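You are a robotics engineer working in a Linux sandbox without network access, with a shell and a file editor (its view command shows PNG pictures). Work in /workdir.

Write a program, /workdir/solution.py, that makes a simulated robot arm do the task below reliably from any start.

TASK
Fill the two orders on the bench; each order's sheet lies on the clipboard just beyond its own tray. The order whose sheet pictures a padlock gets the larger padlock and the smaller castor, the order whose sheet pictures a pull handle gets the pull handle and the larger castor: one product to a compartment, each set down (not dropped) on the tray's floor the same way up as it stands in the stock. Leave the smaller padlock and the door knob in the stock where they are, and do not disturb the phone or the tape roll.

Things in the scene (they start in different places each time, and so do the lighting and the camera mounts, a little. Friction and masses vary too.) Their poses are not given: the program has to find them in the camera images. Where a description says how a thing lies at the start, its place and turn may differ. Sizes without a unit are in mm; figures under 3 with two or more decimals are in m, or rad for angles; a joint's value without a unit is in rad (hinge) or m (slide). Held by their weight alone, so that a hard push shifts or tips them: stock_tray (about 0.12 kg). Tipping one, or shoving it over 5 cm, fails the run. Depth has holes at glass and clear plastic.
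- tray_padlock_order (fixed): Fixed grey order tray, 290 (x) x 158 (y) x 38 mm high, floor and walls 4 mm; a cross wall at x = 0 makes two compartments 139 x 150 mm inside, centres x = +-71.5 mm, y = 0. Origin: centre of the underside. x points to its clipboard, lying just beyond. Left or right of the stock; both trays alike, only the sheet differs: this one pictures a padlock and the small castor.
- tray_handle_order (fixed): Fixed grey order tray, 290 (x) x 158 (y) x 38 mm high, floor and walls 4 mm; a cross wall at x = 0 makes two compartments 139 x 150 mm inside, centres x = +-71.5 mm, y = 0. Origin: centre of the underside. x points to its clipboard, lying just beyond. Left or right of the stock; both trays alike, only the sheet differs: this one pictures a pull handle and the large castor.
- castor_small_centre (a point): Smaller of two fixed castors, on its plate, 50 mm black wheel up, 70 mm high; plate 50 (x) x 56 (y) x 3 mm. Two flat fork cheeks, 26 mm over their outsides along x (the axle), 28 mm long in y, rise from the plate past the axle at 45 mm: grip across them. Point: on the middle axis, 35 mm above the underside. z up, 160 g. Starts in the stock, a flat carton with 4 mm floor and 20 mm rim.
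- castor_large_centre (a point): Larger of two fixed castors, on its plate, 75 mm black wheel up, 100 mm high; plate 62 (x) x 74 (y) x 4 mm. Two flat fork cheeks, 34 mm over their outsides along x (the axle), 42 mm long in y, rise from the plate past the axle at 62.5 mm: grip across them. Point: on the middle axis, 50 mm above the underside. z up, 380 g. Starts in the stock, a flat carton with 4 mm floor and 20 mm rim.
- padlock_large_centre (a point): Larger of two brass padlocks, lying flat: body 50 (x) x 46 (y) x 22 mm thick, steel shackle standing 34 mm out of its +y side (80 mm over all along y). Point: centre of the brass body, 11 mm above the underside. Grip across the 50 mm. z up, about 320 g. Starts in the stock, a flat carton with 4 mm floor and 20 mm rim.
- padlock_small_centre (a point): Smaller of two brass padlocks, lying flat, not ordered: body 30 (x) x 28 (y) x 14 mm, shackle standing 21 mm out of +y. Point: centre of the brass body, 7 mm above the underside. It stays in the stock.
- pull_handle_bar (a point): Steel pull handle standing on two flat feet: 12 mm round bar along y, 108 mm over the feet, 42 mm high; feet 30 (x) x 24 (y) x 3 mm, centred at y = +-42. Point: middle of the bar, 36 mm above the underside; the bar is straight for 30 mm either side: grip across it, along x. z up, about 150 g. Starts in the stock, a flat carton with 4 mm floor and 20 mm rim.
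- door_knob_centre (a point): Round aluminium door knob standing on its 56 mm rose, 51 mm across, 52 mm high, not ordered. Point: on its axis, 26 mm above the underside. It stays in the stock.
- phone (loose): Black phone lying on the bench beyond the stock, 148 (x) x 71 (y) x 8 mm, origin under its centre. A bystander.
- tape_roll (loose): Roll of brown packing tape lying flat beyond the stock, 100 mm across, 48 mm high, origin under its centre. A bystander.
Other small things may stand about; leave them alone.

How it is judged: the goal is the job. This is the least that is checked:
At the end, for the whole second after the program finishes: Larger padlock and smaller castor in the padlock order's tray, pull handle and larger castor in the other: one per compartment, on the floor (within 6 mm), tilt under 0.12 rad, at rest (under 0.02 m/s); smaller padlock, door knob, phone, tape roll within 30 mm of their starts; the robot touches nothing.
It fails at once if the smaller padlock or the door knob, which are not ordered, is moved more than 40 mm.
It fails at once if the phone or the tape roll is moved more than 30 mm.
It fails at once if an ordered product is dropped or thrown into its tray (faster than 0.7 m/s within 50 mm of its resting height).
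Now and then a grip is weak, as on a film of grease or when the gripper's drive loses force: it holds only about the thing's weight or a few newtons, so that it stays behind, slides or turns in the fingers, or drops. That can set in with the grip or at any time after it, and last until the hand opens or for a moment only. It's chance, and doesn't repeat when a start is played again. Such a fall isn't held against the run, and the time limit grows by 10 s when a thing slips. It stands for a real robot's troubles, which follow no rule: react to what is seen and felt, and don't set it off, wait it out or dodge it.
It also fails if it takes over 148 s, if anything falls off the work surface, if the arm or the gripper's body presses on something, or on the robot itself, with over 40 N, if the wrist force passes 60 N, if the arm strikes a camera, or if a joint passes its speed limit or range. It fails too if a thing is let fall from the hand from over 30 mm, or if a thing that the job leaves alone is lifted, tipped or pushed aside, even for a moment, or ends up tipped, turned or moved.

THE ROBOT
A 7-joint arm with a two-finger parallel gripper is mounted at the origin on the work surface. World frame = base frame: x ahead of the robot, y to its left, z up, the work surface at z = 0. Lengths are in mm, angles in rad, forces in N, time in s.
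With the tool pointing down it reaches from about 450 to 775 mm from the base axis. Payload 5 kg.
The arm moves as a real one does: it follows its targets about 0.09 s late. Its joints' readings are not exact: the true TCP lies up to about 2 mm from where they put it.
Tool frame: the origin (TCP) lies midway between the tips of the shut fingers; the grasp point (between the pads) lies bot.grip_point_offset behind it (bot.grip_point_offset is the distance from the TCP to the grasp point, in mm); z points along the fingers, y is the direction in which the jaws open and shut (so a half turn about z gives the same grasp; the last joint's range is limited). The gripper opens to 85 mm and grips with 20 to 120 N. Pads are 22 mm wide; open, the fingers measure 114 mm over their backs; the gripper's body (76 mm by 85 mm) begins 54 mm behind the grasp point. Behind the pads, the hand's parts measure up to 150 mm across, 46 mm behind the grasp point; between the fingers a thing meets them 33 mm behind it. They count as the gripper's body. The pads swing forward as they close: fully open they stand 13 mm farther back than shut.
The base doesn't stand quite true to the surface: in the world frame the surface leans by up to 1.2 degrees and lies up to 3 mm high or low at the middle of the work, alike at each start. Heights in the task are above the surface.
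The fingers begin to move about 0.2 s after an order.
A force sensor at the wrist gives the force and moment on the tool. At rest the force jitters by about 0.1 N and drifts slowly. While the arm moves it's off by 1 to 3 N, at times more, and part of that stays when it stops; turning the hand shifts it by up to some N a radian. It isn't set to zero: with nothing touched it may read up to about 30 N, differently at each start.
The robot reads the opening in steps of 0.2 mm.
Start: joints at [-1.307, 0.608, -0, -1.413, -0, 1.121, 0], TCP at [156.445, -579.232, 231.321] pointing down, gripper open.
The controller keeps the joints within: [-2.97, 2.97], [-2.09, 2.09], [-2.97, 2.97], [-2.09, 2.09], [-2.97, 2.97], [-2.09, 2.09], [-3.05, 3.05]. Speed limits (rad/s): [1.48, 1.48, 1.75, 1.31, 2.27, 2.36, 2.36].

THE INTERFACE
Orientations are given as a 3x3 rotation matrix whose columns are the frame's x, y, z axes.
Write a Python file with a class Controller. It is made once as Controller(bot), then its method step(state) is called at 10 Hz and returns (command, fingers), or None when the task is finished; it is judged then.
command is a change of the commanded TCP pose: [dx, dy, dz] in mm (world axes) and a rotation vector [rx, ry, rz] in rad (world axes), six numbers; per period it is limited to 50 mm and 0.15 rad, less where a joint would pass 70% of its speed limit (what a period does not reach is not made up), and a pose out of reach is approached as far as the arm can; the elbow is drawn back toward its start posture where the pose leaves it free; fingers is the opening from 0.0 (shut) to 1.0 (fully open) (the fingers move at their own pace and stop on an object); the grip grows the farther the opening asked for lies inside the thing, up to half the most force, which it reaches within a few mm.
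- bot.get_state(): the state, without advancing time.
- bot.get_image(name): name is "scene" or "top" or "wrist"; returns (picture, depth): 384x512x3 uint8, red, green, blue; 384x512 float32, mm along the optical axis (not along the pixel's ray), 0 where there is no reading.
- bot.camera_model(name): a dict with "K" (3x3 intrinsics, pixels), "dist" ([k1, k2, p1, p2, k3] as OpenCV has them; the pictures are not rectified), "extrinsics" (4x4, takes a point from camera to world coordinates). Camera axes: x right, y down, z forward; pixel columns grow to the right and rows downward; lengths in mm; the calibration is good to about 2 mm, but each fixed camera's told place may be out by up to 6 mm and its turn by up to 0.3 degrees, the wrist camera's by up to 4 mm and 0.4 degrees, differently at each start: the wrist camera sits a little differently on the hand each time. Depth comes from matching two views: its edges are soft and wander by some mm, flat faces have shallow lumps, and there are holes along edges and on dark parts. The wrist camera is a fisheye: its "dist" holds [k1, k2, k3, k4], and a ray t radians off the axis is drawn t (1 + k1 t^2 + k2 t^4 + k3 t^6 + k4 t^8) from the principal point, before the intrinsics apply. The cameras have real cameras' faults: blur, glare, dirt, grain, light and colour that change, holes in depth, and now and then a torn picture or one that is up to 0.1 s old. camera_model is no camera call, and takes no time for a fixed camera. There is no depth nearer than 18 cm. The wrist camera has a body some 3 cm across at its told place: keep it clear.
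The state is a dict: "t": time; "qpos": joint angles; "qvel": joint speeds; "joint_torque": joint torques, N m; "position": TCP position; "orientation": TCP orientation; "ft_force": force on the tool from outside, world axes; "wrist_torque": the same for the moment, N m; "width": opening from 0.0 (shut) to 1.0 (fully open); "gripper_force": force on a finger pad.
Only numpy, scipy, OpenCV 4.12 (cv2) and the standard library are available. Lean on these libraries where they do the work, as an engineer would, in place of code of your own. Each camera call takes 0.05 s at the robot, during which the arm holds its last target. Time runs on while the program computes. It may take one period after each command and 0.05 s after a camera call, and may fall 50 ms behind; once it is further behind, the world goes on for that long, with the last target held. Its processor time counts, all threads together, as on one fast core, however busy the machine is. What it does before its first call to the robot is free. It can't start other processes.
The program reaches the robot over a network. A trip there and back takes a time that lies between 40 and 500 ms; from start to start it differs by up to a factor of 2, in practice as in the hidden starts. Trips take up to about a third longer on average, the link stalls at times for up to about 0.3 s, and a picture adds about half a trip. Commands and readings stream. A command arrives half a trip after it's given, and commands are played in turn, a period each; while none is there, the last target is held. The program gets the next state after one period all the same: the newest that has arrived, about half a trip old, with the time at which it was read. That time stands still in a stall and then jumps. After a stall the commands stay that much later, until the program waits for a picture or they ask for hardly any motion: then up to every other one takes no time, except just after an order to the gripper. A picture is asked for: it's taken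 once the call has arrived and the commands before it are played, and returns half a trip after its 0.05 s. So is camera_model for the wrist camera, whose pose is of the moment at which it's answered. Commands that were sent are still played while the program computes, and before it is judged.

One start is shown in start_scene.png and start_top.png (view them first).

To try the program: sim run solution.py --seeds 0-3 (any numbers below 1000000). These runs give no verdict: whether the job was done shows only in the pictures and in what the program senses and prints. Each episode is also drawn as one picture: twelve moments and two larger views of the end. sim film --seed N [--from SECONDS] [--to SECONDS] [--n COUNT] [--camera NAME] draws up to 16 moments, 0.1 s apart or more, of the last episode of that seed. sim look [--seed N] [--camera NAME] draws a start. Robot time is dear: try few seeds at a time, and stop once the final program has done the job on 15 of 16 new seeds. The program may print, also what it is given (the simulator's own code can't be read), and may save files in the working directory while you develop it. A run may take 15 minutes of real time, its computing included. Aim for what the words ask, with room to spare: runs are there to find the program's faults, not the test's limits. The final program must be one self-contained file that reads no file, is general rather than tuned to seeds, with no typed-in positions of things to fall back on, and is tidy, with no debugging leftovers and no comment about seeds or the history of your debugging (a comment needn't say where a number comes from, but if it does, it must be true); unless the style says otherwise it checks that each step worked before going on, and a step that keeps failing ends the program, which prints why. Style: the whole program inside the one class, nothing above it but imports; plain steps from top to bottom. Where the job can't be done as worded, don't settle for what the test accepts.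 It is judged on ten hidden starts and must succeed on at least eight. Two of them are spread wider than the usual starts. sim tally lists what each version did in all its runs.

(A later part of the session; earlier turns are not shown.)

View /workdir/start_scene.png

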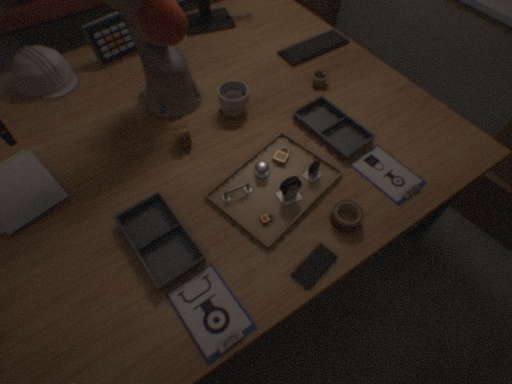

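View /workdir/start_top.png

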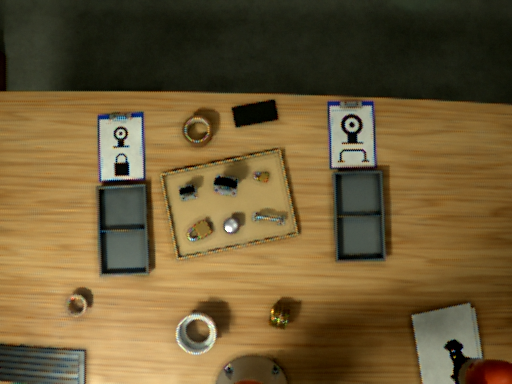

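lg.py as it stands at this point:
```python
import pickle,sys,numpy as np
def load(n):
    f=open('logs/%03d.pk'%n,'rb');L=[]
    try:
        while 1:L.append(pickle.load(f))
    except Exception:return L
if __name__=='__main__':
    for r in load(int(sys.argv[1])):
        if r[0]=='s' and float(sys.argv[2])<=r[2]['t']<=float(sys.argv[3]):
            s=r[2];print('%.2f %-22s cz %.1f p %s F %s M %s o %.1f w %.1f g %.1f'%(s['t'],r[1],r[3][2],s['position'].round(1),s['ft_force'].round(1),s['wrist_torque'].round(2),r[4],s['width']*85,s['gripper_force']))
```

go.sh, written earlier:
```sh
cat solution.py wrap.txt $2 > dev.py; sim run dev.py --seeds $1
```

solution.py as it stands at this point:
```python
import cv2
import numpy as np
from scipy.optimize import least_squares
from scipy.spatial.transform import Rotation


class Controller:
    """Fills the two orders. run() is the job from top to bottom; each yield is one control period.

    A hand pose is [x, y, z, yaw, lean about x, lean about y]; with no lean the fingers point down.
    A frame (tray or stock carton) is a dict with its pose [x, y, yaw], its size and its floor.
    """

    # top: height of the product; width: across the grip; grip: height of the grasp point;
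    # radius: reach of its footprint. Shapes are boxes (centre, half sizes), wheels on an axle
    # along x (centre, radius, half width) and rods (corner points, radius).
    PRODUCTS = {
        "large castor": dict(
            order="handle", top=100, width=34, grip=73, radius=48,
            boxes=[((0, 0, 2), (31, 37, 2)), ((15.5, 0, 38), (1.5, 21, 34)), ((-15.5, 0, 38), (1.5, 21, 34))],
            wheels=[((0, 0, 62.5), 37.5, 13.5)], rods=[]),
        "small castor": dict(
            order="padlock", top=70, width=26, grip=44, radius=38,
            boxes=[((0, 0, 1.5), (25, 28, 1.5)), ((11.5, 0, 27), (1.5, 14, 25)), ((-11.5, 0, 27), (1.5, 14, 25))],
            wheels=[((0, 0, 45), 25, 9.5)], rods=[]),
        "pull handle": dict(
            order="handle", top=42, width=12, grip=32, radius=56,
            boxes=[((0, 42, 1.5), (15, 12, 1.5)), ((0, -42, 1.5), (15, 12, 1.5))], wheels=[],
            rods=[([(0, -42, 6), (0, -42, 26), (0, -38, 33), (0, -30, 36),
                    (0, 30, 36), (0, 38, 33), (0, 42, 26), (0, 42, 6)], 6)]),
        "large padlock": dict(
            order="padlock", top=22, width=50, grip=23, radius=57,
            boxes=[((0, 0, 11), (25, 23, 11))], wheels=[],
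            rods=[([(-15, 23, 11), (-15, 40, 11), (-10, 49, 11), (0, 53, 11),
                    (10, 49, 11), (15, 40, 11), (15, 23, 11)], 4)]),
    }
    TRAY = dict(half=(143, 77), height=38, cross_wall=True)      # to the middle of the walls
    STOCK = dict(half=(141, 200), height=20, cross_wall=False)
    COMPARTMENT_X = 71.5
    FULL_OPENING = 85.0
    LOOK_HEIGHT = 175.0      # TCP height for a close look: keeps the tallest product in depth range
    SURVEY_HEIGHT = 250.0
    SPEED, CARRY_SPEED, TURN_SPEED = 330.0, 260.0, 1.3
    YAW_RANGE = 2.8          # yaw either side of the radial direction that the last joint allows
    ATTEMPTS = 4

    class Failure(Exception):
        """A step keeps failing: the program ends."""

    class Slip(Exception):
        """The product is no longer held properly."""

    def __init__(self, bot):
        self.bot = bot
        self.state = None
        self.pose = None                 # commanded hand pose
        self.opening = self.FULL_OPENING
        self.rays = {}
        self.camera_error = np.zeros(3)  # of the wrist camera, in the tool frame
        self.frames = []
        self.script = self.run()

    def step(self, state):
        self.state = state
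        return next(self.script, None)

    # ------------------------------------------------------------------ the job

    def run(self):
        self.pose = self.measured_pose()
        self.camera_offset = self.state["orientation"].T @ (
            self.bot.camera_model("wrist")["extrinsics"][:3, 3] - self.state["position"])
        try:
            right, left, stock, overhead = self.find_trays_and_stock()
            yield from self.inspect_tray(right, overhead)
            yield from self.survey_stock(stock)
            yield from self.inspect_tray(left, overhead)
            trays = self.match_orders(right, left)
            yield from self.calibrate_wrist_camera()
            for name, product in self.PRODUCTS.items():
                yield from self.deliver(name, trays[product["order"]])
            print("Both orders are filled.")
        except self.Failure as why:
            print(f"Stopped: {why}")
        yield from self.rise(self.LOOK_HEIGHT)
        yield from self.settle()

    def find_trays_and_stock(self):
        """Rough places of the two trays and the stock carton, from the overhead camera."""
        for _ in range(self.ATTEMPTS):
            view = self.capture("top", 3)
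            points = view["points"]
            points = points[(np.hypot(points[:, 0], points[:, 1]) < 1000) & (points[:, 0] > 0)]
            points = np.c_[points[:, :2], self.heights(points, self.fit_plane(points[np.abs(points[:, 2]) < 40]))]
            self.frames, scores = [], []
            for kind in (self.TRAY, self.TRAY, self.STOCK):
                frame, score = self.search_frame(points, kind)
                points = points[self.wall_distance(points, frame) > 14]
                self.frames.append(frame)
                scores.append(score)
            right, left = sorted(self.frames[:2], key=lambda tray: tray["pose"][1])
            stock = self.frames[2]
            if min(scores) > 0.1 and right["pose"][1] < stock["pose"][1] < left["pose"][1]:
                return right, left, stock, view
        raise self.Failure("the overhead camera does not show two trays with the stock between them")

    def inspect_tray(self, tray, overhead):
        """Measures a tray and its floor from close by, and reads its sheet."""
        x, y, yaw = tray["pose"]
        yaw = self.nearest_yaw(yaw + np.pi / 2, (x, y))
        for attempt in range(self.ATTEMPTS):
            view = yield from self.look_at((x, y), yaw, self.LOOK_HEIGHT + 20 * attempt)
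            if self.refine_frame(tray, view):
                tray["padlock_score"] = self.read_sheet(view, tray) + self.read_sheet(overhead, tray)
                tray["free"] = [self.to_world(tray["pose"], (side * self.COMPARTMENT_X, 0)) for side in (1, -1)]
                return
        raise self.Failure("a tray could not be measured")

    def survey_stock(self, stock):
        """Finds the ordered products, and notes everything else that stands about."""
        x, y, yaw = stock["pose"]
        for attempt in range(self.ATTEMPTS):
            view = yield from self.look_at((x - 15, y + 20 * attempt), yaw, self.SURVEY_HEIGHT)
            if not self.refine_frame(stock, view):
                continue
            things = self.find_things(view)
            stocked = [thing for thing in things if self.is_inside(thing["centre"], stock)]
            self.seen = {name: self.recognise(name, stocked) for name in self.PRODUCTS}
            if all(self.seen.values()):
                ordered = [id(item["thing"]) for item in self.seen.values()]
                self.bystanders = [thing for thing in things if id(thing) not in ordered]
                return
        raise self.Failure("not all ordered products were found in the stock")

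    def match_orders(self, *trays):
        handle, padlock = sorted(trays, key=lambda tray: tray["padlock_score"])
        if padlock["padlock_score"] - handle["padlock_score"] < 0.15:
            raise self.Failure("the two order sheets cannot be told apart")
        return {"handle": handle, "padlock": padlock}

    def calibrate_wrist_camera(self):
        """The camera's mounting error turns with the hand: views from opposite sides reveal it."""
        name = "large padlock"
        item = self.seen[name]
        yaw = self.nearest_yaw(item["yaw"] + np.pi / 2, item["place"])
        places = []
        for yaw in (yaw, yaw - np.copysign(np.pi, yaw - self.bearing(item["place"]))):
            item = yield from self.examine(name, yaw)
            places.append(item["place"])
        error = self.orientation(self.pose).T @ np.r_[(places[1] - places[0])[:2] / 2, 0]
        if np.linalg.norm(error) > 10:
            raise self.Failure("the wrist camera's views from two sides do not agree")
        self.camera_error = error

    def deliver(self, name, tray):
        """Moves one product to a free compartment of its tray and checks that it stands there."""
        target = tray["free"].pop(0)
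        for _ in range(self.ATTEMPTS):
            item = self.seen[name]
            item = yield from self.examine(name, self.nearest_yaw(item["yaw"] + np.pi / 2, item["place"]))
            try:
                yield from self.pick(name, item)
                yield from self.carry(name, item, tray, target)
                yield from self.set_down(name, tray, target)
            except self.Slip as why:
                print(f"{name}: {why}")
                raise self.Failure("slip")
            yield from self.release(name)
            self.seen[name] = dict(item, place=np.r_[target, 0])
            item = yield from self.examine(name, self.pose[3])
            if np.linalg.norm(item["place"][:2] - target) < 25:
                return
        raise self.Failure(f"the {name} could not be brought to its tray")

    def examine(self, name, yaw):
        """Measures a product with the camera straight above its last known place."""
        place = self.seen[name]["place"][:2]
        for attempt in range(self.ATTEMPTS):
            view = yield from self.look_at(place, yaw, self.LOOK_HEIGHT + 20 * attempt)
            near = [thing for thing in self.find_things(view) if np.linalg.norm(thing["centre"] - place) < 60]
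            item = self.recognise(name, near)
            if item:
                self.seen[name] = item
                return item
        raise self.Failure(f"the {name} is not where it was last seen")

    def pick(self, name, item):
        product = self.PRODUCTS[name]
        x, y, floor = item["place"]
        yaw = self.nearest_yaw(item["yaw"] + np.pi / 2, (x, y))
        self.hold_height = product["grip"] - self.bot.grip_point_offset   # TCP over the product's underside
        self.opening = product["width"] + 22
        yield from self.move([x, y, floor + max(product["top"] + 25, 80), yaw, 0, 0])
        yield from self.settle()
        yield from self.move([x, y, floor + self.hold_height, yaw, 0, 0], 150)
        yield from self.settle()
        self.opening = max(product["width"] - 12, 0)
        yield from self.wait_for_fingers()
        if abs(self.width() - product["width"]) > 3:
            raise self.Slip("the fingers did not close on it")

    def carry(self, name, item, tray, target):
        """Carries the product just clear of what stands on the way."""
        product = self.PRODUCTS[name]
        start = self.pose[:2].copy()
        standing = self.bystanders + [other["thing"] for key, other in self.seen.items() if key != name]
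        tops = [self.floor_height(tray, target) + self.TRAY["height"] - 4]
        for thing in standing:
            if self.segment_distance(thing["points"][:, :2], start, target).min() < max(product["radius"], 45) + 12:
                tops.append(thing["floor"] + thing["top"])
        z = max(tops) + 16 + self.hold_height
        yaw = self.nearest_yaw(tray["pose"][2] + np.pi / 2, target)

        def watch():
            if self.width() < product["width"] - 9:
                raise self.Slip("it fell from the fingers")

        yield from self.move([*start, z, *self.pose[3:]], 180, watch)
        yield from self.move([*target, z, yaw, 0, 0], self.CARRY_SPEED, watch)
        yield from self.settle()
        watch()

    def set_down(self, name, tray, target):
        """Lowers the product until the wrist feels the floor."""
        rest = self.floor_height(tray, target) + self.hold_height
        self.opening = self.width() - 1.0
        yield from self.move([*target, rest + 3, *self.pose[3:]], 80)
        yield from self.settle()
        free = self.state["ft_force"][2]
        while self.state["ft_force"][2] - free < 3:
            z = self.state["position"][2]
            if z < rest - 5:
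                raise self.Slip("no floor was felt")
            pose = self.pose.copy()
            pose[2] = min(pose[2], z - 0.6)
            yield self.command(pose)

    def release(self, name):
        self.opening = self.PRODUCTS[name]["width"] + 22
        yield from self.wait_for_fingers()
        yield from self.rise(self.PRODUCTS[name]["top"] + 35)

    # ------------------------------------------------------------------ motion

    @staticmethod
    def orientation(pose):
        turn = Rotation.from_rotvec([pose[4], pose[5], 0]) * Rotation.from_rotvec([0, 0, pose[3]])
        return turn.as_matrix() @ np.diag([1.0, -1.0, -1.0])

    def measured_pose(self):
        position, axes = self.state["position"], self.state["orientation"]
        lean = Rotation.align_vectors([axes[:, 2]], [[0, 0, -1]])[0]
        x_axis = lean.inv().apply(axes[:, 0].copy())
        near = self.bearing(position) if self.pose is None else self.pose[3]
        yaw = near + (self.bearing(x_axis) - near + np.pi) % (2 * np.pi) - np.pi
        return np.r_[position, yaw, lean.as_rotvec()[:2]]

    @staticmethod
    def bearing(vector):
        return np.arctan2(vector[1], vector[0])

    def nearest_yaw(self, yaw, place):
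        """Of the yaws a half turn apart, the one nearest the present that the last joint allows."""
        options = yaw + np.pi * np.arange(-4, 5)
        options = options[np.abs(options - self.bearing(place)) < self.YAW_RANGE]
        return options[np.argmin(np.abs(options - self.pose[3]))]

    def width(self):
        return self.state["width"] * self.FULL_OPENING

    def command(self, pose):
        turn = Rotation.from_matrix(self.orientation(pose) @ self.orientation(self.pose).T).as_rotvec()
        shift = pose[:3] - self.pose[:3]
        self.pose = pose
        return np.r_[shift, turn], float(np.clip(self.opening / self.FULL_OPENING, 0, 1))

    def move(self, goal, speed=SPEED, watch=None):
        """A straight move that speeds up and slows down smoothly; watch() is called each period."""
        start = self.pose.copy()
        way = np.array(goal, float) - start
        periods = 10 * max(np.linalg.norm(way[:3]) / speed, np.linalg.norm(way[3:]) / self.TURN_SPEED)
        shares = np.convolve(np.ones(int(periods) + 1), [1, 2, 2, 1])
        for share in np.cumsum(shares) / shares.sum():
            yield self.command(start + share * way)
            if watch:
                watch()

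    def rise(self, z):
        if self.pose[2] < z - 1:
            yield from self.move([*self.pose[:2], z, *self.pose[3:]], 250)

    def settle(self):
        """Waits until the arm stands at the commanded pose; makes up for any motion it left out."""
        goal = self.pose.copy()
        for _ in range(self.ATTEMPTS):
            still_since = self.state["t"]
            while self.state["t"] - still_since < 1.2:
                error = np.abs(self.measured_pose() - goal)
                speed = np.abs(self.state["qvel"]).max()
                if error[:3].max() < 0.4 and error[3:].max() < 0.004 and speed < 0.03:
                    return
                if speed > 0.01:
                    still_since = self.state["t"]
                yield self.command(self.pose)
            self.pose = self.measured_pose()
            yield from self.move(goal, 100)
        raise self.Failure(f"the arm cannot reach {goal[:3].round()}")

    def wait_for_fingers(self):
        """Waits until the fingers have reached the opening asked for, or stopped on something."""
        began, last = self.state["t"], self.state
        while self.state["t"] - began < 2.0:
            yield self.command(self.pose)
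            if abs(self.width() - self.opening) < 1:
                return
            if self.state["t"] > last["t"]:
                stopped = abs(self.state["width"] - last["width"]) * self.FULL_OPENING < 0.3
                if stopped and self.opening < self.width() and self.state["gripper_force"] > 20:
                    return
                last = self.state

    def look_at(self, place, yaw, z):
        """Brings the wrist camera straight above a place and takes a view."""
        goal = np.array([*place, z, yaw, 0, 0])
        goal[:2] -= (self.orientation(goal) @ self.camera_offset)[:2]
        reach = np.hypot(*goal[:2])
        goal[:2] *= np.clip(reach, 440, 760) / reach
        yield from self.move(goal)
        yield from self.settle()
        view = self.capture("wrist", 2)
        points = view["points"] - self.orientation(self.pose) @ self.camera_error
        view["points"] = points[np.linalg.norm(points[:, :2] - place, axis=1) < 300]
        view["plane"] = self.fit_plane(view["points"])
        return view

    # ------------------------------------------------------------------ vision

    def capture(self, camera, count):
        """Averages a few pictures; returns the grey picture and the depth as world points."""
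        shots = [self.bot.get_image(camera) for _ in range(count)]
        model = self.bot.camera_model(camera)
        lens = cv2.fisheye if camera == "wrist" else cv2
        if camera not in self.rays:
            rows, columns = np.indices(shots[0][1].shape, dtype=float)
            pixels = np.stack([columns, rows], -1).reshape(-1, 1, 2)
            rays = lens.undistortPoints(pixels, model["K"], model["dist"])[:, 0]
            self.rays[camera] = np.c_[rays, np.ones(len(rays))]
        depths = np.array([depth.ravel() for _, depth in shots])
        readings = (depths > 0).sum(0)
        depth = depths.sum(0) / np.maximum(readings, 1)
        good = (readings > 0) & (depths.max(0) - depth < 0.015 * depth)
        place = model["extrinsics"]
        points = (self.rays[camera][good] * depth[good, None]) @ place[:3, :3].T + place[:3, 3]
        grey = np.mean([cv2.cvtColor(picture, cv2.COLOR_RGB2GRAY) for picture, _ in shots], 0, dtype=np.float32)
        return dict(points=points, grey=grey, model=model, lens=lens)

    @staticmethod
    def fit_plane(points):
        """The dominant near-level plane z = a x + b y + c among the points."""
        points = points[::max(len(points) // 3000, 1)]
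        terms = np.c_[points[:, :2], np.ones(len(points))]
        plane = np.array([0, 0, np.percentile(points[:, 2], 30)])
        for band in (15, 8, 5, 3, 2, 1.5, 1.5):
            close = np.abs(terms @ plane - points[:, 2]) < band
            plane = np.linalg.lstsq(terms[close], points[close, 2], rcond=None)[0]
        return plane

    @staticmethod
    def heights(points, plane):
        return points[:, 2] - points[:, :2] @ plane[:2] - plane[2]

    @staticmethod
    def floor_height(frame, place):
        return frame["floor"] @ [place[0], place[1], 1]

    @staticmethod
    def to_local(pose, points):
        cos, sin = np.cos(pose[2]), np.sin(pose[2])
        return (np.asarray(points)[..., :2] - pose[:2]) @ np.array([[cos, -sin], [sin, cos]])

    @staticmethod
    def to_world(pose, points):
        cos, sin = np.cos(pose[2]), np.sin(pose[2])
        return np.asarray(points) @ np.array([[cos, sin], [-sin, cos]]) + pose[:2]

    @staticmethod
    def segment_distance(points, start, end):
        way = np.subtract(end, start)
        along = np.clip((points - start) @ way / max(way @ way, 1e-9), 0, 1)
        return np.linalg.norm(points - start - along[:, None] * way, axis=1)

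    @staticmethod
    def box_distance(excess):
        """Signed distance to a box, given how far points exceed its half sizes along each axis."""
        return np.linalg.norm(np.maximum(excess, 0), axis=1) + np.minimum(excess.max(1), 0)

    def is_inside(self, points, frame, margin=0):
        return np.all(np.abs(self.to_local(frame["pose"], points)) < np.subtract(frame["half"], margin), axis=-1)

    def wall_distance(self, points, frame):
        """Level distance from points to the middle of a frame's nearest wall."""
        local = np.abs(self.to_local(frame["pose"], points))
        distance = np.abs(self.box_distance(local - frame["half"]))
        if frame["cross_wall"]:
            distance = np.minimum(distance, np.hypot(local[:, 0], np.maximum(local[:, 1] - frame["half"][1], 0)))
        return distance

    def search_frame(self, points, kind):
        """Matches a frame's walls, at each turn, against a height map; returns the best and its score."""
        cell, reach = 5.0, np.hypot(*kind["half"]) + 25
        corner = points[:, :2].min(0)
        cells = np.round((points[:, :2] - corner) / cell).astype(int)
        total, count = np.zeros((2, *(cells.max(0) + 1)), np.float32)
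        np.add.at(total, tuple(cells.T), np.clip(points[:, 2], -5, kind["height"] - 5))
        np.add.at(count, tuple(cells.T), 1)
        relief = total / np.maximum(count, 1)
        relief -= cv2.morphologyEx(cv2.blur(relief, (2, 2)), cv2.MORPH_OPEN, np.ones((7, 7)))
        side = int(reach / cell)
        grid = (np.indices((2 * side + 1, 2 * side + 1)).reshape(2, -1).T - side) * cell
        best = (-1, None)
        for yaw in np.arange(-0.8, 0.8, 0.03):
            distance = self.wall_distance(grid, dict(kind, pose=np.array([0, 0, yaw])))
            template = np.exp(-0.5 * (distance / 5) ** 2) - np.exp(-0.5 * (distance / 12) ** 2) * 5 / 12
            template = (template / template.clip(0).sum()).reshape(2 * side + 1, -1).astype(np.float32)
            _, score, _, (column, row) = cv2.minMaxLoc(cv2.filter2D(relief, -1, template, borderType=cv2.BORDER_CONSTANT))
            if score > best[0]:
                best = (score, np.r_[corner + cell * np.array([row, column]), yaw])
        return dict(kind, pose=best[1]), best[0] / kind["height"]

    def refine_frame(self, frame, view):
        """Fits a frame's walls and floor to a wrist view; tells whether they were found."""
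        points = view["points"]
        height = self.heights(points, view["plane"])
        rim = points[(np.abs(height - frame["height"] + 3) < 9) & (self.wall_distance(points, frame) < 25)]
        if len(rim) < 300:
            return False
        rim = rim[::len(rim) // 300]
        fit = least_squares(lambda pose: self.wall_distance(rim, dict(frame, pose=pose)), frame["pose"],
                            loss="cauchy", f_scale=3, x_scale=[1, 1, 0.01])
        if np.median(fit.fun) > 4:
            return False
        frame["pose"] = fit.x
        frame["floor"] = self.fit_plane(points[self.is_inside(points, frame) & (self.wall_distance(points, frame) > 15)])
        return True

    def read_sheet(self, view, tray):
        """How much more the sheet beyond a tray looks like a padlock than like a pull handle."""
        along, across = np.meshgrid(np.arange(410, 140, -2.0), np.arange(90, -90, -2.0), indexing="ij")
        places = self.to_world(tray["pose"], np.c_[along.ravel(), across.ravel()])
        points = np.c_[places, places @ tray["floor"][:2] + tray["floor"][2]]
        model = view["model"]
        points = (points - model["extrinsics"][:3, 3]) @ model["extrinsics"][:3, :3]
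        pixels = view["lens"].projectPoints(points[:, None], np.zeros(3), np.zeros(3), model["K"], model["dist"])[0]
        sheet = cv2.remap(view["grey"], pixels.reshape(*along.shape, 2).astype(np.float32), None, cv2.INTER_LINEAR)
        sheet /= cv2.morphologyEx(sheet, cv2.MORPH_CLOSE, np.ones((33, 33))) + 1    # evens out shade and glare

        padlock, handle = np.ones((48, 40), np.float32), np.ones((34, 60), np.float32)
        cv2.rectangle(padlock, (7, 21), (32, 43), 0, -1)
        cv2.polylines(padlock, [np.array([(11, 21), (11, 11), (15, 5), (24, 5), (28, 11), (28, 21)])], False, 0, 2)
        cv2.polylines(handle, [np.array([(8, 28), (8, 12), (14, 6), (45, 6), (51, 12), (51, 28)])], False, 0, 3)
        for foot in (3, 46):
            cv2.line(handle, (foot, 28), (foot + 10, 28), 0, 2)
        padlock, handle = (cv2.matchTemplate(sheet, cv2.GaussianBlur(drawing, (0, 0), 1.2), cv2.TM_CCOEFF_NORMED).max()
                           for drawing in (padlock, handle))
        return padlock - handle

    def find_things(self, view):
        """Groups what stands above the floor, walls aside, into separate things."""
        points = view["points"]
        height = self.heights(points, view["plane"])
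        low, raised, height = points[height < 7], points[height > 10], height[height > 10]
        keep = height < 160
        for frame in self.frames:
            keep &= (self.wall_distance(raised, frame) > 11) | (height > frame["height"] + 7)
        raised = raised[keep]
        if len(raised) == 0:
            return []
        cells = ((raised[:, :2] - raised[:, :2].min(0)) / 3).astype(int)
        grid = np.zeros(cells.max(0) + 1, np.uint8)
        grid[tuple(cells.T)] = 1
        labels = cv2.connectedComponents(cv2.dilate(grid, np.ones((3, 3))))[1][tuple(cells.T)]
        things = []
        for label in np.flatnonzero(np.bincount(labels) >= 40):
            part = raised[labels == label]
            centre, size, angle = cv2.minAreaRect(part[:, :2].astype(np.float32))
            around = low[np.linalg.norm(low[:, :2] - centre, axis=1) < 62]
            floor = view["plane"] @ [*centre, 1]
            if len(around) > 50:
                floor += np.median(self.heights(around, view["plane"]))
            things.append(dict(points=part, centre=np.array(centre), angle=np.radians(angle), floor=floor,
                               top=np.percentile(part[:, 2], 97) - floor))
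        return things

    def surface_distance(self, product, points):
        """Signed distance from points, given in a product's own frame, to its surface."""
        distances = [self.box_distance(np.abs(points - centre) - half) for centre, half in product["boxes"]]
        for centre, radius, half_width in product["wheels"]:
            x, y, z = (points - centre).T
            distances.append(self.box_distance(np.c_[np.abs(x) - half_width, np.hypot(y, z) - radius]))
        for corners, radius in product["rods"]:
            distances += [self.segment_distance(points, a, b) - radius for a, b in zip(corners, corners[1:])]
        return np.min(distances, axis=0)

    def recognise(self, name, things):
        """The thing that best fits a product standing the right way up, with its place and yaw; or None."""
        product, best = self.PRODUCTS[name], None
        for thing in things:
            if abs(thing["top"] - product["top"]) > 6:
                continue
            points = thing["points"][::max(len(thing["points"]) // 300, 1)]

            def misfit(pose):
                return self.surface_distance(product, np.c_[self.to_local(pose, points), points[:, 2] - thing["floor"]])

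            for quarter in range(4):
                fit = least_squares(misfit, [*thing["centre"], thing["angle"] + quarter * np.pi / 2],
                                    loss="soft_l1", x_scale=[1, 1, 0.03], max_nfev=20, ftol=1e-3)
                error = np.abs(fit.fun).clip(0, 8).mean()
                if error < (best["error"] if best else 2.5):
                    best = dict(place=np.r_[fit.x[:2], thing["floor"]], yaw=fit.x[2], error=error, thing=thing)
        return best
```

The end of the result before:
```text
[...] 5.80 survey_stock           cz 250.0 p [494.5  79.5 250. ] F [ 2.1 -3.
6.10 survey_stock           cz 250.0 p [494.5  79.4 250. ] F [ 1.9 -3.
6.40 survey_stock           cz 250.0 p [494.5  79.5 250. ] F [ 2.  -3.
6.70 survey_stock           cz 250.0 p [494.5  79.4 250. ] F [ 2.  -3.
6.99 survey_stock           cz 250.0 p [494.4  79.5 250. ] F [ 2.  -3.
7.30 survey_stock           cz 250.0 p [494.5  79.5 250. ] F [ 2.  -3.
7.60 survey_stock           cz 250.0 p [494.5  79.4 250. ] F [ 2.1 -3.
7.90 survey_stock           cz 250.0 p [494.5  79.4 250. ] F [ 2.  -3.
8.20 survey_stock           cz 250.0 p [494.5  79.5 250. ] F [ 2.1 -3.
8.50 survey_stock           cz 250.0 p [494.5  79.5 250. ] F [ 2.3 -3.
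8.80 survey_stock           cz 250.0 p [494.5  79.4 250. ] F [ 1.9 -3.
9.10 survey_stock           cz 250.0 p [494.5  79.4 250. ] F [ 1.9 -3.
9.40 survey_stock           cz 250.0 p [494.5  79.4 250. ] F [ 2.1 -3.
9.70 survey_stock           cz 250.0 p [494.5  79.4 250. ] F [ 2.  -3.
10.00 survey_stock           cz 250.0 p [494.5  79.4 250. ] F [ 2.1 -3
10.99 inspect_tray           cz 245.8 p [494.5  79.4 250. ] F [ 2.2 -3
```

```bash
cd /workdir; python3 - <<'E'
s=open('solution.py').read()
a=s.index('    def settle(self):');b=s.index('    def wait_for_fingers')
s=s[:a]+'''    def settle(self):
        """Waits until the hand stands at the commanded pose; makes up for any motion the arm left out."""
        goal, scale = self.pose.copy(), np.array([1, 1, 1, 150, 150, 150])
        for _ in range(self.ATTEMPTS):
            last, still_since = self.measured_pose(), self.state["t"]
            while self.state["t"] - still_since < 1.0:
                if np.abs((self.measured_pose() - goal) * scale).max() < 0.5:
                    return
                if np.abs((self.measured_pose() - last) * scale).max() > 0.3:
                    last, still_since = self.measured_pose(), self.state["t"]
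                yield self.command(self.pose)
            self.pose = self.measured_pose()
            yield from self.move(goal, 100)
        raise self.Failure(f"the arm cannot reach {goal[:3].round()}")

'''+s[b:]
s=s.replace("z - 0.6)","z - 0.35)")
open('solution.py','w').write(s)
E
cat > x1.txt <<'E'
def sd(s,name,tray,target):
    rest = s.floor_height(tray, target) + s.hold_height
    yield from s.move([*target, rest + 2, *s.pose[3:]], 80)
    yield from s.settle()
    w=s.PRODUCTS[name]['width']; s.opening=w-3.; out=[]
    while s.state['gripper_force']>18 and s.opening<w+3:
        s.opening+=.3
        for i in range(5): yield s.command(s.pose)
        out.append('%.1f:%.1f/%.0f'%(s.opening-w,s.width()-w,s.state['gripper_force']))
    print(name,*out); out=[]
    f=s.state['ft_force'][2]
    for i in range(40):
        p=s.pose.copy();p[2]=min(p[2],s.state['position'][2]-.35)
        yield s.command(p)
        out.append('%.1f:%.0f'%(s.state['position'][2]-rest,s.state['ft_force'][2]-f))
        if s.state['position'][2]<rest-2:break
    print(*out)
Controller.set_down=sd
E
bash go.sh 2 x1.txt
```

```text
seed 2: ran (101.93 s, 1.82 s of it while the program computed)
  peaks (forces smoothed over 0.04 s; joint_speed as a share of its limit): {'wrist_N': 21.43, 'joint_speed': 0.7}
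  printed:
    log 1
    0.0-3.4 inspect_tray  [ 403.21 -374.93   -0.14] sheet -0.65
    3.4-6.2 survey_stock  [570.81  -3.73   0.11] z570 6.3
    6.2-8.7 inspect_tray  [518.14 391.84  -0.13] sheet 1.11
    8.7-11.3 examine large padlock [516.96 -29.85   6.91] yaw 0.23 err 0.62 top 22.9
    11.3-15.1 examine large padlock [513.88 -22.36   6.59] yaw 0.26 err 0.58 top 23.0
    8.7-15.1 calibrate_wrist_camera  [-4.01  0.54  0.  ]
    15.1-18.7 examine large castor [642.57  10.92   4.9 ] yaw 6.26 err 1.10 top 99.6
    18.7-22.2 pick large castor w 32.8 g 60
    22.2-25.2 carry large castor w 32.8 g 60
    large castor -2.7:-1.2/60 -2.4:-1.2/60 -2.1:-1.2/60 -1.8:-1.2/60 -1.5:-1.2/60 -1.2:-0.9/54 -0.9:-0.7/38 -0.6:-0.5/23 -0.3:-0.3/11
    1.8:-0 1.8:-0 1.8:-0 1.8:0 1.5:-0 1.3:0 1.3:-0 1.1:0 0.9:-0 0.8:0 0.7:-0 0.5:-0 0.4:4 0.4:6 0.3:10 0.3:13 0.3:15 0.3:15 0.3:16 0.3:16 0.3:16 0.3:17 0.3:17 0.3:17 0.3:17 0.3:18 0.3:18 0.3:18 0.3:18 0.3:18 0.3:18 0.3:18 0.3:18 0.2:18 0.3:18 0.3:18 0.3:18 0.3:18 0.3:18 0.3:18
    35.0-36.2 release large castor 
    36.2-37.1 examine large castor [ 473.51 -384.72    6.32] yaw 2.94 err 1.20 top 99.4
    37.1-40.2 examine small castor [630.97 131.61   5.42] yaw -0.20 err 0.96 top 70.0
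    40.2-43.5 pick small castor w 25.1 g 59
    43.5-45.8 carry small castor w 25.1 g 59
    small castor -2.7:-0.9/59 -2.4:-0.9/59 -2.1:-0.9/59 -1.8:-0.9/59 -1.5:-0.9/59 -1.2:-0.9/59 -0.9:-0.7/45 -0.6:-0.5/28 -0.3:-0.3/12
    1.9:0 1.9:0 1.5:0 1.4:0 1.4:0 1.2:0 1.0:0 0.9:0 0.8:0 0.6:0 0.5:0 0.4:0 0.2:0 0.0:0 -0.1:1 -0.1:5 -0.1:7 -0.1:9 -0.2:10 -0.2:10 -0.2:10 -0.2:11 -0.2:11 -0.2:11 -0.2:11 -0.2:11 -0.2:11 -0.2:11 -0.2:12 -0.2:12 -0.2:12 -0.2:12 -0.2:12 -0.2:12 -0.2:12 -0.2:12 -0.2:12 -0.2:12 -0.2:12 -0.2:12
    55.5-56.6 release small castor 
    56.6-57.5 examine small castor [589.46 382.64   6.19] yaw 6.18 err 0.88 top 69.8
    57.5-62.2 examine pull handle [ 520.66 -125.73    6.34] yaw 0.43 err 0.67 top 42.1
    62.2-65.6 pick pull handle w 10.0 g 58
    65.6-68.0 carry pull handle w 10.0 g 58
    pull handle -2.7:-2.0/58 -2.4:-2.0/58 -2.1:-1.8/56 -1.8:-1.6/46 -1.5:-1.3/37 -1.2:-1.1/28 -0.9:-0.9/19 -0.6:-0.5/11
    2.0:0 1.9:0 1.7:0 1.6:0 1.5:0 1.4:-0 1.2:0 1.2:0 1.0:0 0.9:0 0.8:0 0.7:0 0.5:0 0.4:0 0.3:0 0.2:0 0.1:1 -0.0:1 -0.1:5 -0.2:9 -0.2:12 -0.2:16 -0.3:17 -0.3:18 -0.3:19 -0.3:21 -0.3:21 -0.3:21 -0.3:21 -0.3:22 -0.3:22 -0.3:22 -0.3:22 -0.3:22 -0.3:22 -0.3:23 -0.3:22 -0.3:22 -0.3:23 -0.3:22
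    77.2-78.3 release pull handle 
    78.3-79.4 examine pull handle [ 332.62 -365.41    8.07] yaw 6.15 err 0.78 top 42.3
    79.4-81.9 examine large padlock [516.71 -25.38   6.74] yaw 0.29 err 0.64 top 22.9
    81.9-85.3 pick large padlock w 48.4 g 61
    85.3-88.3 carry large padlock w 48.4 g 62
    large padlock -2.7:-1.6/62 -2.4:-1.6/62 -2.1:-1.6/62 -1.8:-1.6/58 -1.5:-1.4/47 -1.2:-1.2/36 -0.9:-0.7/25 -0.6:-0.5/15
    1.9:-0 1.8:-0 1.5:-0 1.4:-0 1.4:-0 1.1:-0 1.0:-0 0.9:0 0.9:-0 0.5:-0 0.5:-0 0.5:-0 0.3:5 0.3:7 0.2:9 0.2:14 0.2:14 0.2:15 0.2:16 0.2:16 0.2:17 0.2:17 0.2:17 0.2:17 0.1:17 0.2:17 0.1:18 0.2:18 0.1:18 0.1:18 0.1:18 0.2:18 0.1:18 0.1:18 0.1:18 0.1:18 0.2:18 0.1:18 0.1:18 0.2:18
    97.7-98.8 release large padlock 
    98.8-99.9 examine large padlock [448.21 401.45   8.01] yaw 6.15 err 0.56 top 23.2
    Both orders are filled.
seed 2 drawn, picture: /workdir/pics/film_5_2.png
1 run
```

```bash
cd /workdir; python3 - <<'E'
s=open('solution.py').read()
a=s.index('    def set_down(self');b=s.index('    def release')
s=s[:a]+'''    def set_down(self, name, tray, target):
        """Lowers the product until the wrist feels the floor.

        The arm is stiff and its readings come late. So the last stretch is made with a light grip,
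        which yields if the product has slid down in the fingers, and at the very end the target
        never leads the hand by more than a fraction of a millimetre.
        """
        product = self.PRODUCTS[name]
        rest = self.floor_height(tray, target) + self.hold_height
        yield from self.move([*target, rest + 22, *self.pose[3:]], 150)
        yield from self.settle()
        free = self.state["ft_force"][2]
        self.opening = product["width"] - product["light_grip"]
        for _ in range(3):
            yield self.command(self.pose)
        yield from self.move([*target, rest + 2, *self.pose[3:]], 30)
        while self.state["position"][2] > rest + 2.7 or self.state["ft_force"][2] - free < 2.5:
            z = self.state["position"][2]
            if z < rest - 5:
                raise self.Slip("no floor was felt")
            pose = self.pose.copy()
            pose[2] = min(pose[2], z - 0.4)
            yield self.command(pose)

'''+s[b:]
for w,l in (('34',.25),('26',.25),('12',.4),('50',.35)): s=s.replace('width=%s, '%w,'width=%s, light_grip=%s, '%(w,l))
s=s.replace('''                raise self.Failure("slip")
''','''                self.seen[name] = dict(item, place=self.state["position"].copy())
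                yield from self.release(name)
                yield from self.rise(self.LOOK_HEIGHT)
                continue
''')
open('solution.py','w').write(s)
E
cat > x2.txt <<'E'
_pk=Controller.pick
def pk(s,name,item):
    it=dict(item,place=item['place']+[0,0,7])
    yield from _pk(s,name,it)
Controller.pick=pk
E
bash go.sh 3 x2.txt; python3 lg.py 2 0 200 | grep -E "set_down" | awk '{print $1,$4,$6,$0}' | cut -c1-150 | tail -25 | cut -d' ' -f4-
```

```text
seed 3: stopped at 34.02 s: the force at the wrist passed 60 N (34.02 s, 1.43 s of it while the program computed)
  peaks (forces smoothed over 0.04 s; joint_speed as a share of its limit): {'wrist_N': 71.7, 'joint_speed': 0.63}
  printed:
    log 2
    0.0-3.0 inspect_tray  [ 388.97 -366.18    0.02] sheet 0.90
    3.0-5.2 survey_stock  [602.28  22.65   0.11] z570 5.9
    5.2-7.5 inspect_tray  [385.41 371.58  -0.1 ] sheet -0.62
    7.5-9.6 examine large padlock [662.76 134.3    5.43] yaw 6.48 err 0.64 top 23.2
    9.6-13.2 examine large padlock [664.15 137.06   4.99] yaw 0.22 err 0.68 top 23.2
    7.5-13.2 calibrate_wrist_camera  [-1.16 -1.02  0.  ]
    13.2-15.1 examine large castor [ 554.43 -110.55    6.13] yaw 0.38 err 0.95 top 100.1
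    15.1-18.0 pick large castor w 32.6 g 60
    18.0-21.1 carry large castor w 32.6 g 60
    21.1-23.8 set_down large castor dz 2.7 g 13
    23.8-24.9 release large castor 
    24.9-25.7 examine large castor [455.11 364.74   8.24] yaw 6.18 err 0.81 top 100.1
    25.7-28.3 examine small castor [692.64 -95.97   4.21] yaw 2.85 err 0.78 top 70.3
    28.3-31.1 pick small castor w 24.9 g 59
    31.1-33.6 carry small castor w 25.7 g 11
seed 3 drawn, picture: /workdir/pics/film_6_3.png
1 run
21.70 set_down large castor  cz 84.3 p [456.4 364.2  98.1] F [ 4.1 -0.1 -2.8] M [-0.01 -0.04  0.03] o 22.0 w 32.6 g 60.0
21.80 set_down large castor  cz 84.3 p [456.4 364.1  90. ] F [ 3.9 -0.7 -3.7] M [-0.   -0.03  0.03] o 22.0 w 32.6 g 60.0
21.89 set_down large castor  cz 84.3 p [456.3 364.1  85.8] F [ 4.1 -0.4 -3.9] M [-0.01 -0.03  0.04] o 22.0 w 32.6 g 60.0
21.99 set_down large castor  cz 84.3 p [456.4 364.1  84.3] F [ 3.8 -0.2 -3.6] M [-0.01 -0.04  0.03] o 33.8 w 32.6 g 60.0
22.10 set_down large castor  cz 84.3 p [456.4 364.2  84.2] F [ 3.8 -0.3 -3.1] M [-0.   -0.04  0.03] o 33.8 w 32.6 g 60.0
22.19 set_down large castor  cz 84.3 p [456.4 364.2  84.2] F [ 3.8 -0.2 -3. ] M [-0.   -0.04  0.04] o 33.8 w 32.6 g 60.0
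22.29 set_down large castor  cz 83.9 p [456.4 364.2  84.2] F [ 3.6 -0.6 -2.9] M [-0.03 -0.04  0.03] o 33.8 w 33.1 g 39.0
22.39 set_down large castor  cz 82.4 p [456.4 364.2  84.2] F [ 3.9 -0.3 -3.2] M [-0.   -0.04  0.03] o 33.8 w 33.7 g 11.6
22.50 set_down large castor  cz 80.1 p [456.4 364.2  84. ] F [ 4.  -0.3 -3.2] M [-0.   -0.03  0.03] o 33.8 w 33.7 g 11.6
22.60 set_down large castor  cz 77.2 p [456.5 364.2  83.2] F [ 3.9 -0.4 -2.8] M [-0.   -0.04  0.03] o 33.8 w 33.7 g 11.6
22.70 set_down large castor  cz 74.3 p [456.5 364.2  81.5] F [ 3.8 -0.3 -2.8] M [-0.   -0.03  0.03] o 33.8 w 33.7 g 11.6
22.80 set_down large castor  cz 71.5 p [456.4 364.2  78.9] F [ 4.  -0.5 -3.1] M [-0.   -0.04  0.03] o 33.8 w 33.7 g 11.6
22.90 set_down large castor  cz 68.6 p [456.4 364.2  76.1] F [ 3.8 -0.1 -3.1] M [-0.01 -0.04  0.03] o 33.8 w 33.7 g 11.6
23.00 set_down large castor  cz 66.2 p [456.4 364.2  73.3] F [ 4.1 -0.5 -3.3] M [ 0.   -0.04  0.04] o 33.8 w 33.7 g 11.6
23.09 set_down large castor  cz 64.8 p [456.4 364.2  70.6] F [ 4.  -0.3 -3.2] M [-0.01 -0.04  0.03] o 33.8 w 33.7 g 11.6
23.20 set_down large castor  cz 64.3 p [456.8 364.5  68.3] F [ 1.6 -1.5 20. ] M [-0.24  0.68  0.14] o 33.8 w 33.7 g 11.2
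23.29 set_down large castor  cz 64.3 p [456.7 364.6  66.6] F [ 1. -1. 22.] M [-0.14  0.8   0.15] o 33.8 w 33.7 g 12.4
23.40 set_down large castor  cz 64.3 p [456.7 364.6  65.4] F [ 0.9 -1.2 23.3] M [-0.12  0.9   0.15] o 33.8 w 33.7 g 13.2
23.50 set_down large castor  cz 64.3 p [456.8 364.7  65.1] F [ 0.5 -1.5 24.8] M [-0.19  0.97  0.16] o 33.8 w 33.7 g 13.5
23.59 set_down large castor  cz 64.3 p [456.7 364.7  65.1] F [ 0.2 -1.4 24.8] M [-0.21  1.    0.15] o 33.8 w 33.7 g 13.4
23.70 set_down large castor  cz 64.3 p [456.8 364.6  65.1] F [ 0.1 -1.4 24.8] M [-0.2   1.01  0.16] o 33.8 w 33.7 g 13.4
33.65 set_down small castor  cz 79.8 p [ 460.4 -364.5   82.1] F [ 3.7 -0.4 -0.8] M [-0.02 -0.02  0.03] o 14.0 w 25.7 g 11.3
33.74 set_down small castor  cz 72.8 p [ 460.4 -364.5   82.1] F [3.9 0.1 0.3] M [-0.   -0.05  0.03] o 14.0 w 23.3 g 0.0
33.85 set_down small castor  cz 63.4 p [ 460.5 -364.6   81.2] F [3.7 0.3 0.4] M [-0.   -0.05  0.03] o 14.0 w 14.0 g 0.0
33.95 set_down small castor  cz 56.4 p [ 460.6 -364.6   77.2] F [ 4.  -0.4  0.4] M [-0.01 -0.05  0.04] o 14.0 w 14.0 g 0.0
```

```bash
cd /workdir; python3 lg.py 2 30.8 35; sim film --seed 3 --from 32.5 --to 34.1 --n 12 --camera wrist
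```

```text
30.84 pick small castor      cz 36.5 p [692.6 -96.   36.5] F [ 4.1 -0.5  0.2] M [-0.01 -0.05  0.03] o 14.0 w 47.5 g 0.0
30.89 pick small castor      cz 36.5 p [692.6 -96.   36.5] F [ 4.1 -0.5  0.1] M [-0.01 -0.05  0.03] o 14.0 w 40.8 g 0.0
31.05 pick small castor      cz 36.5 p [692.8 -96.   36.8] F [ 4.5 -0.6  5.8] M [ 0.01 -0.01  0.03] o 14.0 w 24.9 g 59.4
31.15 carry small castor     cz 39.0 p [692.8 -96.   36.8] F [ 4.3 -0.4  5.7] M [0.04 0.05 0.03] o 14.0 w 24.9 g 59.4
31.25 carry small castor     cz 46.6 p [692.8 -96.   36.8] F [ 4.1 -0.5  5.7] M [0.04 0.05 0.03] o 14.0 w 24.9 g 59.4
31.35 carry small castor     cz 59.3 p [692.6 -96.   37.5] F [ 3.7 -0.5 -2.2] M [ 0.   -0.03  0.03] o 14.0 w 24.9 g 58.7
31.45 carry small castor     cz 72.0 p [692.4 -95.9  41.7] F [ 4.3 -0.6 -2.2] M [ 0.   -0.05  0.03] o 14.0 w 24.9 g 58.7
31.55 carry small castor     cz 79.6 p [692.4 -96.   51. ] F [ 4.1 -0.2 -2.3] M [ 0.   -0.04  0.03] o 14.0 w 24.9 g 58.7
31.65 carry small castor     cz 82.1 p [692.6 -96.   63.5] F [ 3.8 -0.2 -1. ] M [-0.   -0.05  0.03] o 14.0 w 24.9 g 58.7
31.75 carry small castor     cz 82.1 p [692.7 -96.   74.3] F [ 4.4 -0.9 -1.1] M [-0.01 -0.05  0.03] o 14.0 w 24.9 g 58.7
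31.84 carry small castor     cz 82.1 p [692.7 -96.   79.9] F [ 4.2 -0.4 -1. ] M [-0.01 -0.05  0.03] o 14.0 w 24.9 g 58.8
31.95 carry small castor     cz 82.1 p [691.5 -97.1  81.9] F [ 4.5  0.  -1.3] M [ 0.03 -0.06  0.03] o 14.0 w 24.9 g 58.7
32.04 carry small castor     cz 82.1 p [ 687.4 -101.9   82. ] F [ 4.4  0.2 -1.4] M [ 0.07 -0.1   0.03] o 14.0 w 24.9 g 58.7
32.15 carry small castor     cz 82.1 p [ 676.6 -114.4   82. ] F [ 4.4  0.5 -1.4] M [ 0.05 -0.1   0.03] o 14.0 w 24.9 g 58.7
32.24 carry small castor     cz 82.1 p [ 663.3 -129.9   82. ] F [ 4.6 -0.1 -2. ] M [ 0.03 -0.08  0.03] o 14.0 w 24.9 g 58.7
32.35 carry small castor     cz 82.1 p [ 645.6 -150.6   82. ] F [ 4.1 -0.7 -1.5] M [-0.01 -0.05  0.03] o 14.0 w 24.9 g 58.8
32.45 carry small castor     cz 82.1 p [ 629.  -169.8   82.1] F [ 4.  -0.8 -1.5] M [-0.01 -0.06  0.03] o 14.0 w 24.9 g 58.7
32.54 carry small castor     cz 82.1 p [ 613.8 -187.4   82.1] F [ 3.7 -0.7 -2. ] M [-0.01 -0.05  0.04] o 14.0 w 24.9 g 58.7
32.65 carry small castor     cz 82.1 p [ 595.8 -208.2   82.1] F [ 4.6 -0.6 -1.3] M [-0.01 -0.05  0.03] o 14.0 w 24.9 g 58.7
32.75 carry small castor     cz 82.1 p [ 579.2 -227.4   82. ] F [ 4.1 -0.  -1.2] M [-0.01 -0.05  0.03] o 14.0 w 24.9 g 58.7
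32.84 carry small castor     cz 82.1 p [ 564.  -245.    82.1] F [ 3.6  0.1 -1.3] M [-0.   -0.05  0.03] o 14.0 w 24.9 g 58.7
32.95 carry small castor     cz 82.1 p [ 546.1 -265.7   82. ] F [ 3.9 -1.3 -1.4] M [-0.01 -0.05  0.03] o 14.0 w 24.9 g 58.7
33.04 carry small castor     cz 82.1 p [ 530.9 -283.3   82.1] F [ 4.2 -0.8 -1.6] M [-0.   -0.05  0.03] o 14.0 w 24.9 g 58.7
33.15 carry small castor     cz 82.1 p [ 512.9 -304.1   82.1] F [ 3.5 -0.6 -1.6] M [-0.01 -0.06  0.03] o 14.0 w 24.9 g 58.7
33.25 carry small castor     cz 82.1 p [ 496.3 -323.2   82.1] F [ 4.2 -0.1 -1.4] M [-0.   -0.05  0.03] o 14.0 w 24.9 g 58.7
33.35 carry small castor     cz 82.1 p [ 480.7 -341.2   82. ] F [ 3.7 -1.9 -1. ] M [-0.03 -0.02  0.03] o 14.0 w 24.9 g 58.7
33.45 carry small castor     cz 82.1 p [ 468.8 -354.9   82.1] F [ 3.6 -1.4 -1.4] M [-0.05  0.01  0.02] o 14.0 w 24.9 g 58.7
33.54 carry small castor     cz 82.1 p [ 462.7 -361.9   82.1] F [ 3.2 -1.4 -1.2] M [-0.08  0.02  0.03] o 14.0 w 24.9 g 59.3
33.65 set_down small castor  cz 79.8 p [ 460.4 -364.5   82.1] F [ 3.7 -0.4 -0.8] M [-0.02 -0.02  0.03] o 14.0 w 25.7 g 11.3
33.74 set_down small castor  cz 72.8 p [ 460.4 -364.5   82.1] F [3.9 0.1 0.3] M [-0.   -0.05  0.03] o 14.0 w 23.3 g 0.0
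33.85 set_down small castor  cz 63.4 p [ 460.5 -364.6   81.2] F [3.7 0.3 0.4] M [-0.   -0.05  0.03] o 14.0 w 14.0 g 0.0
33.95 set_down small castor  cz 56.4 p [ 460.6 -364.6   77.2] F [ 4.  -0.4  0.4] M [-0.01 -0.05  0.04] o 14.0 w 14.0 g 0.0
picture: /workdir/pics/part_0_3.png
```

View /workdir/pics/part_0_3.png

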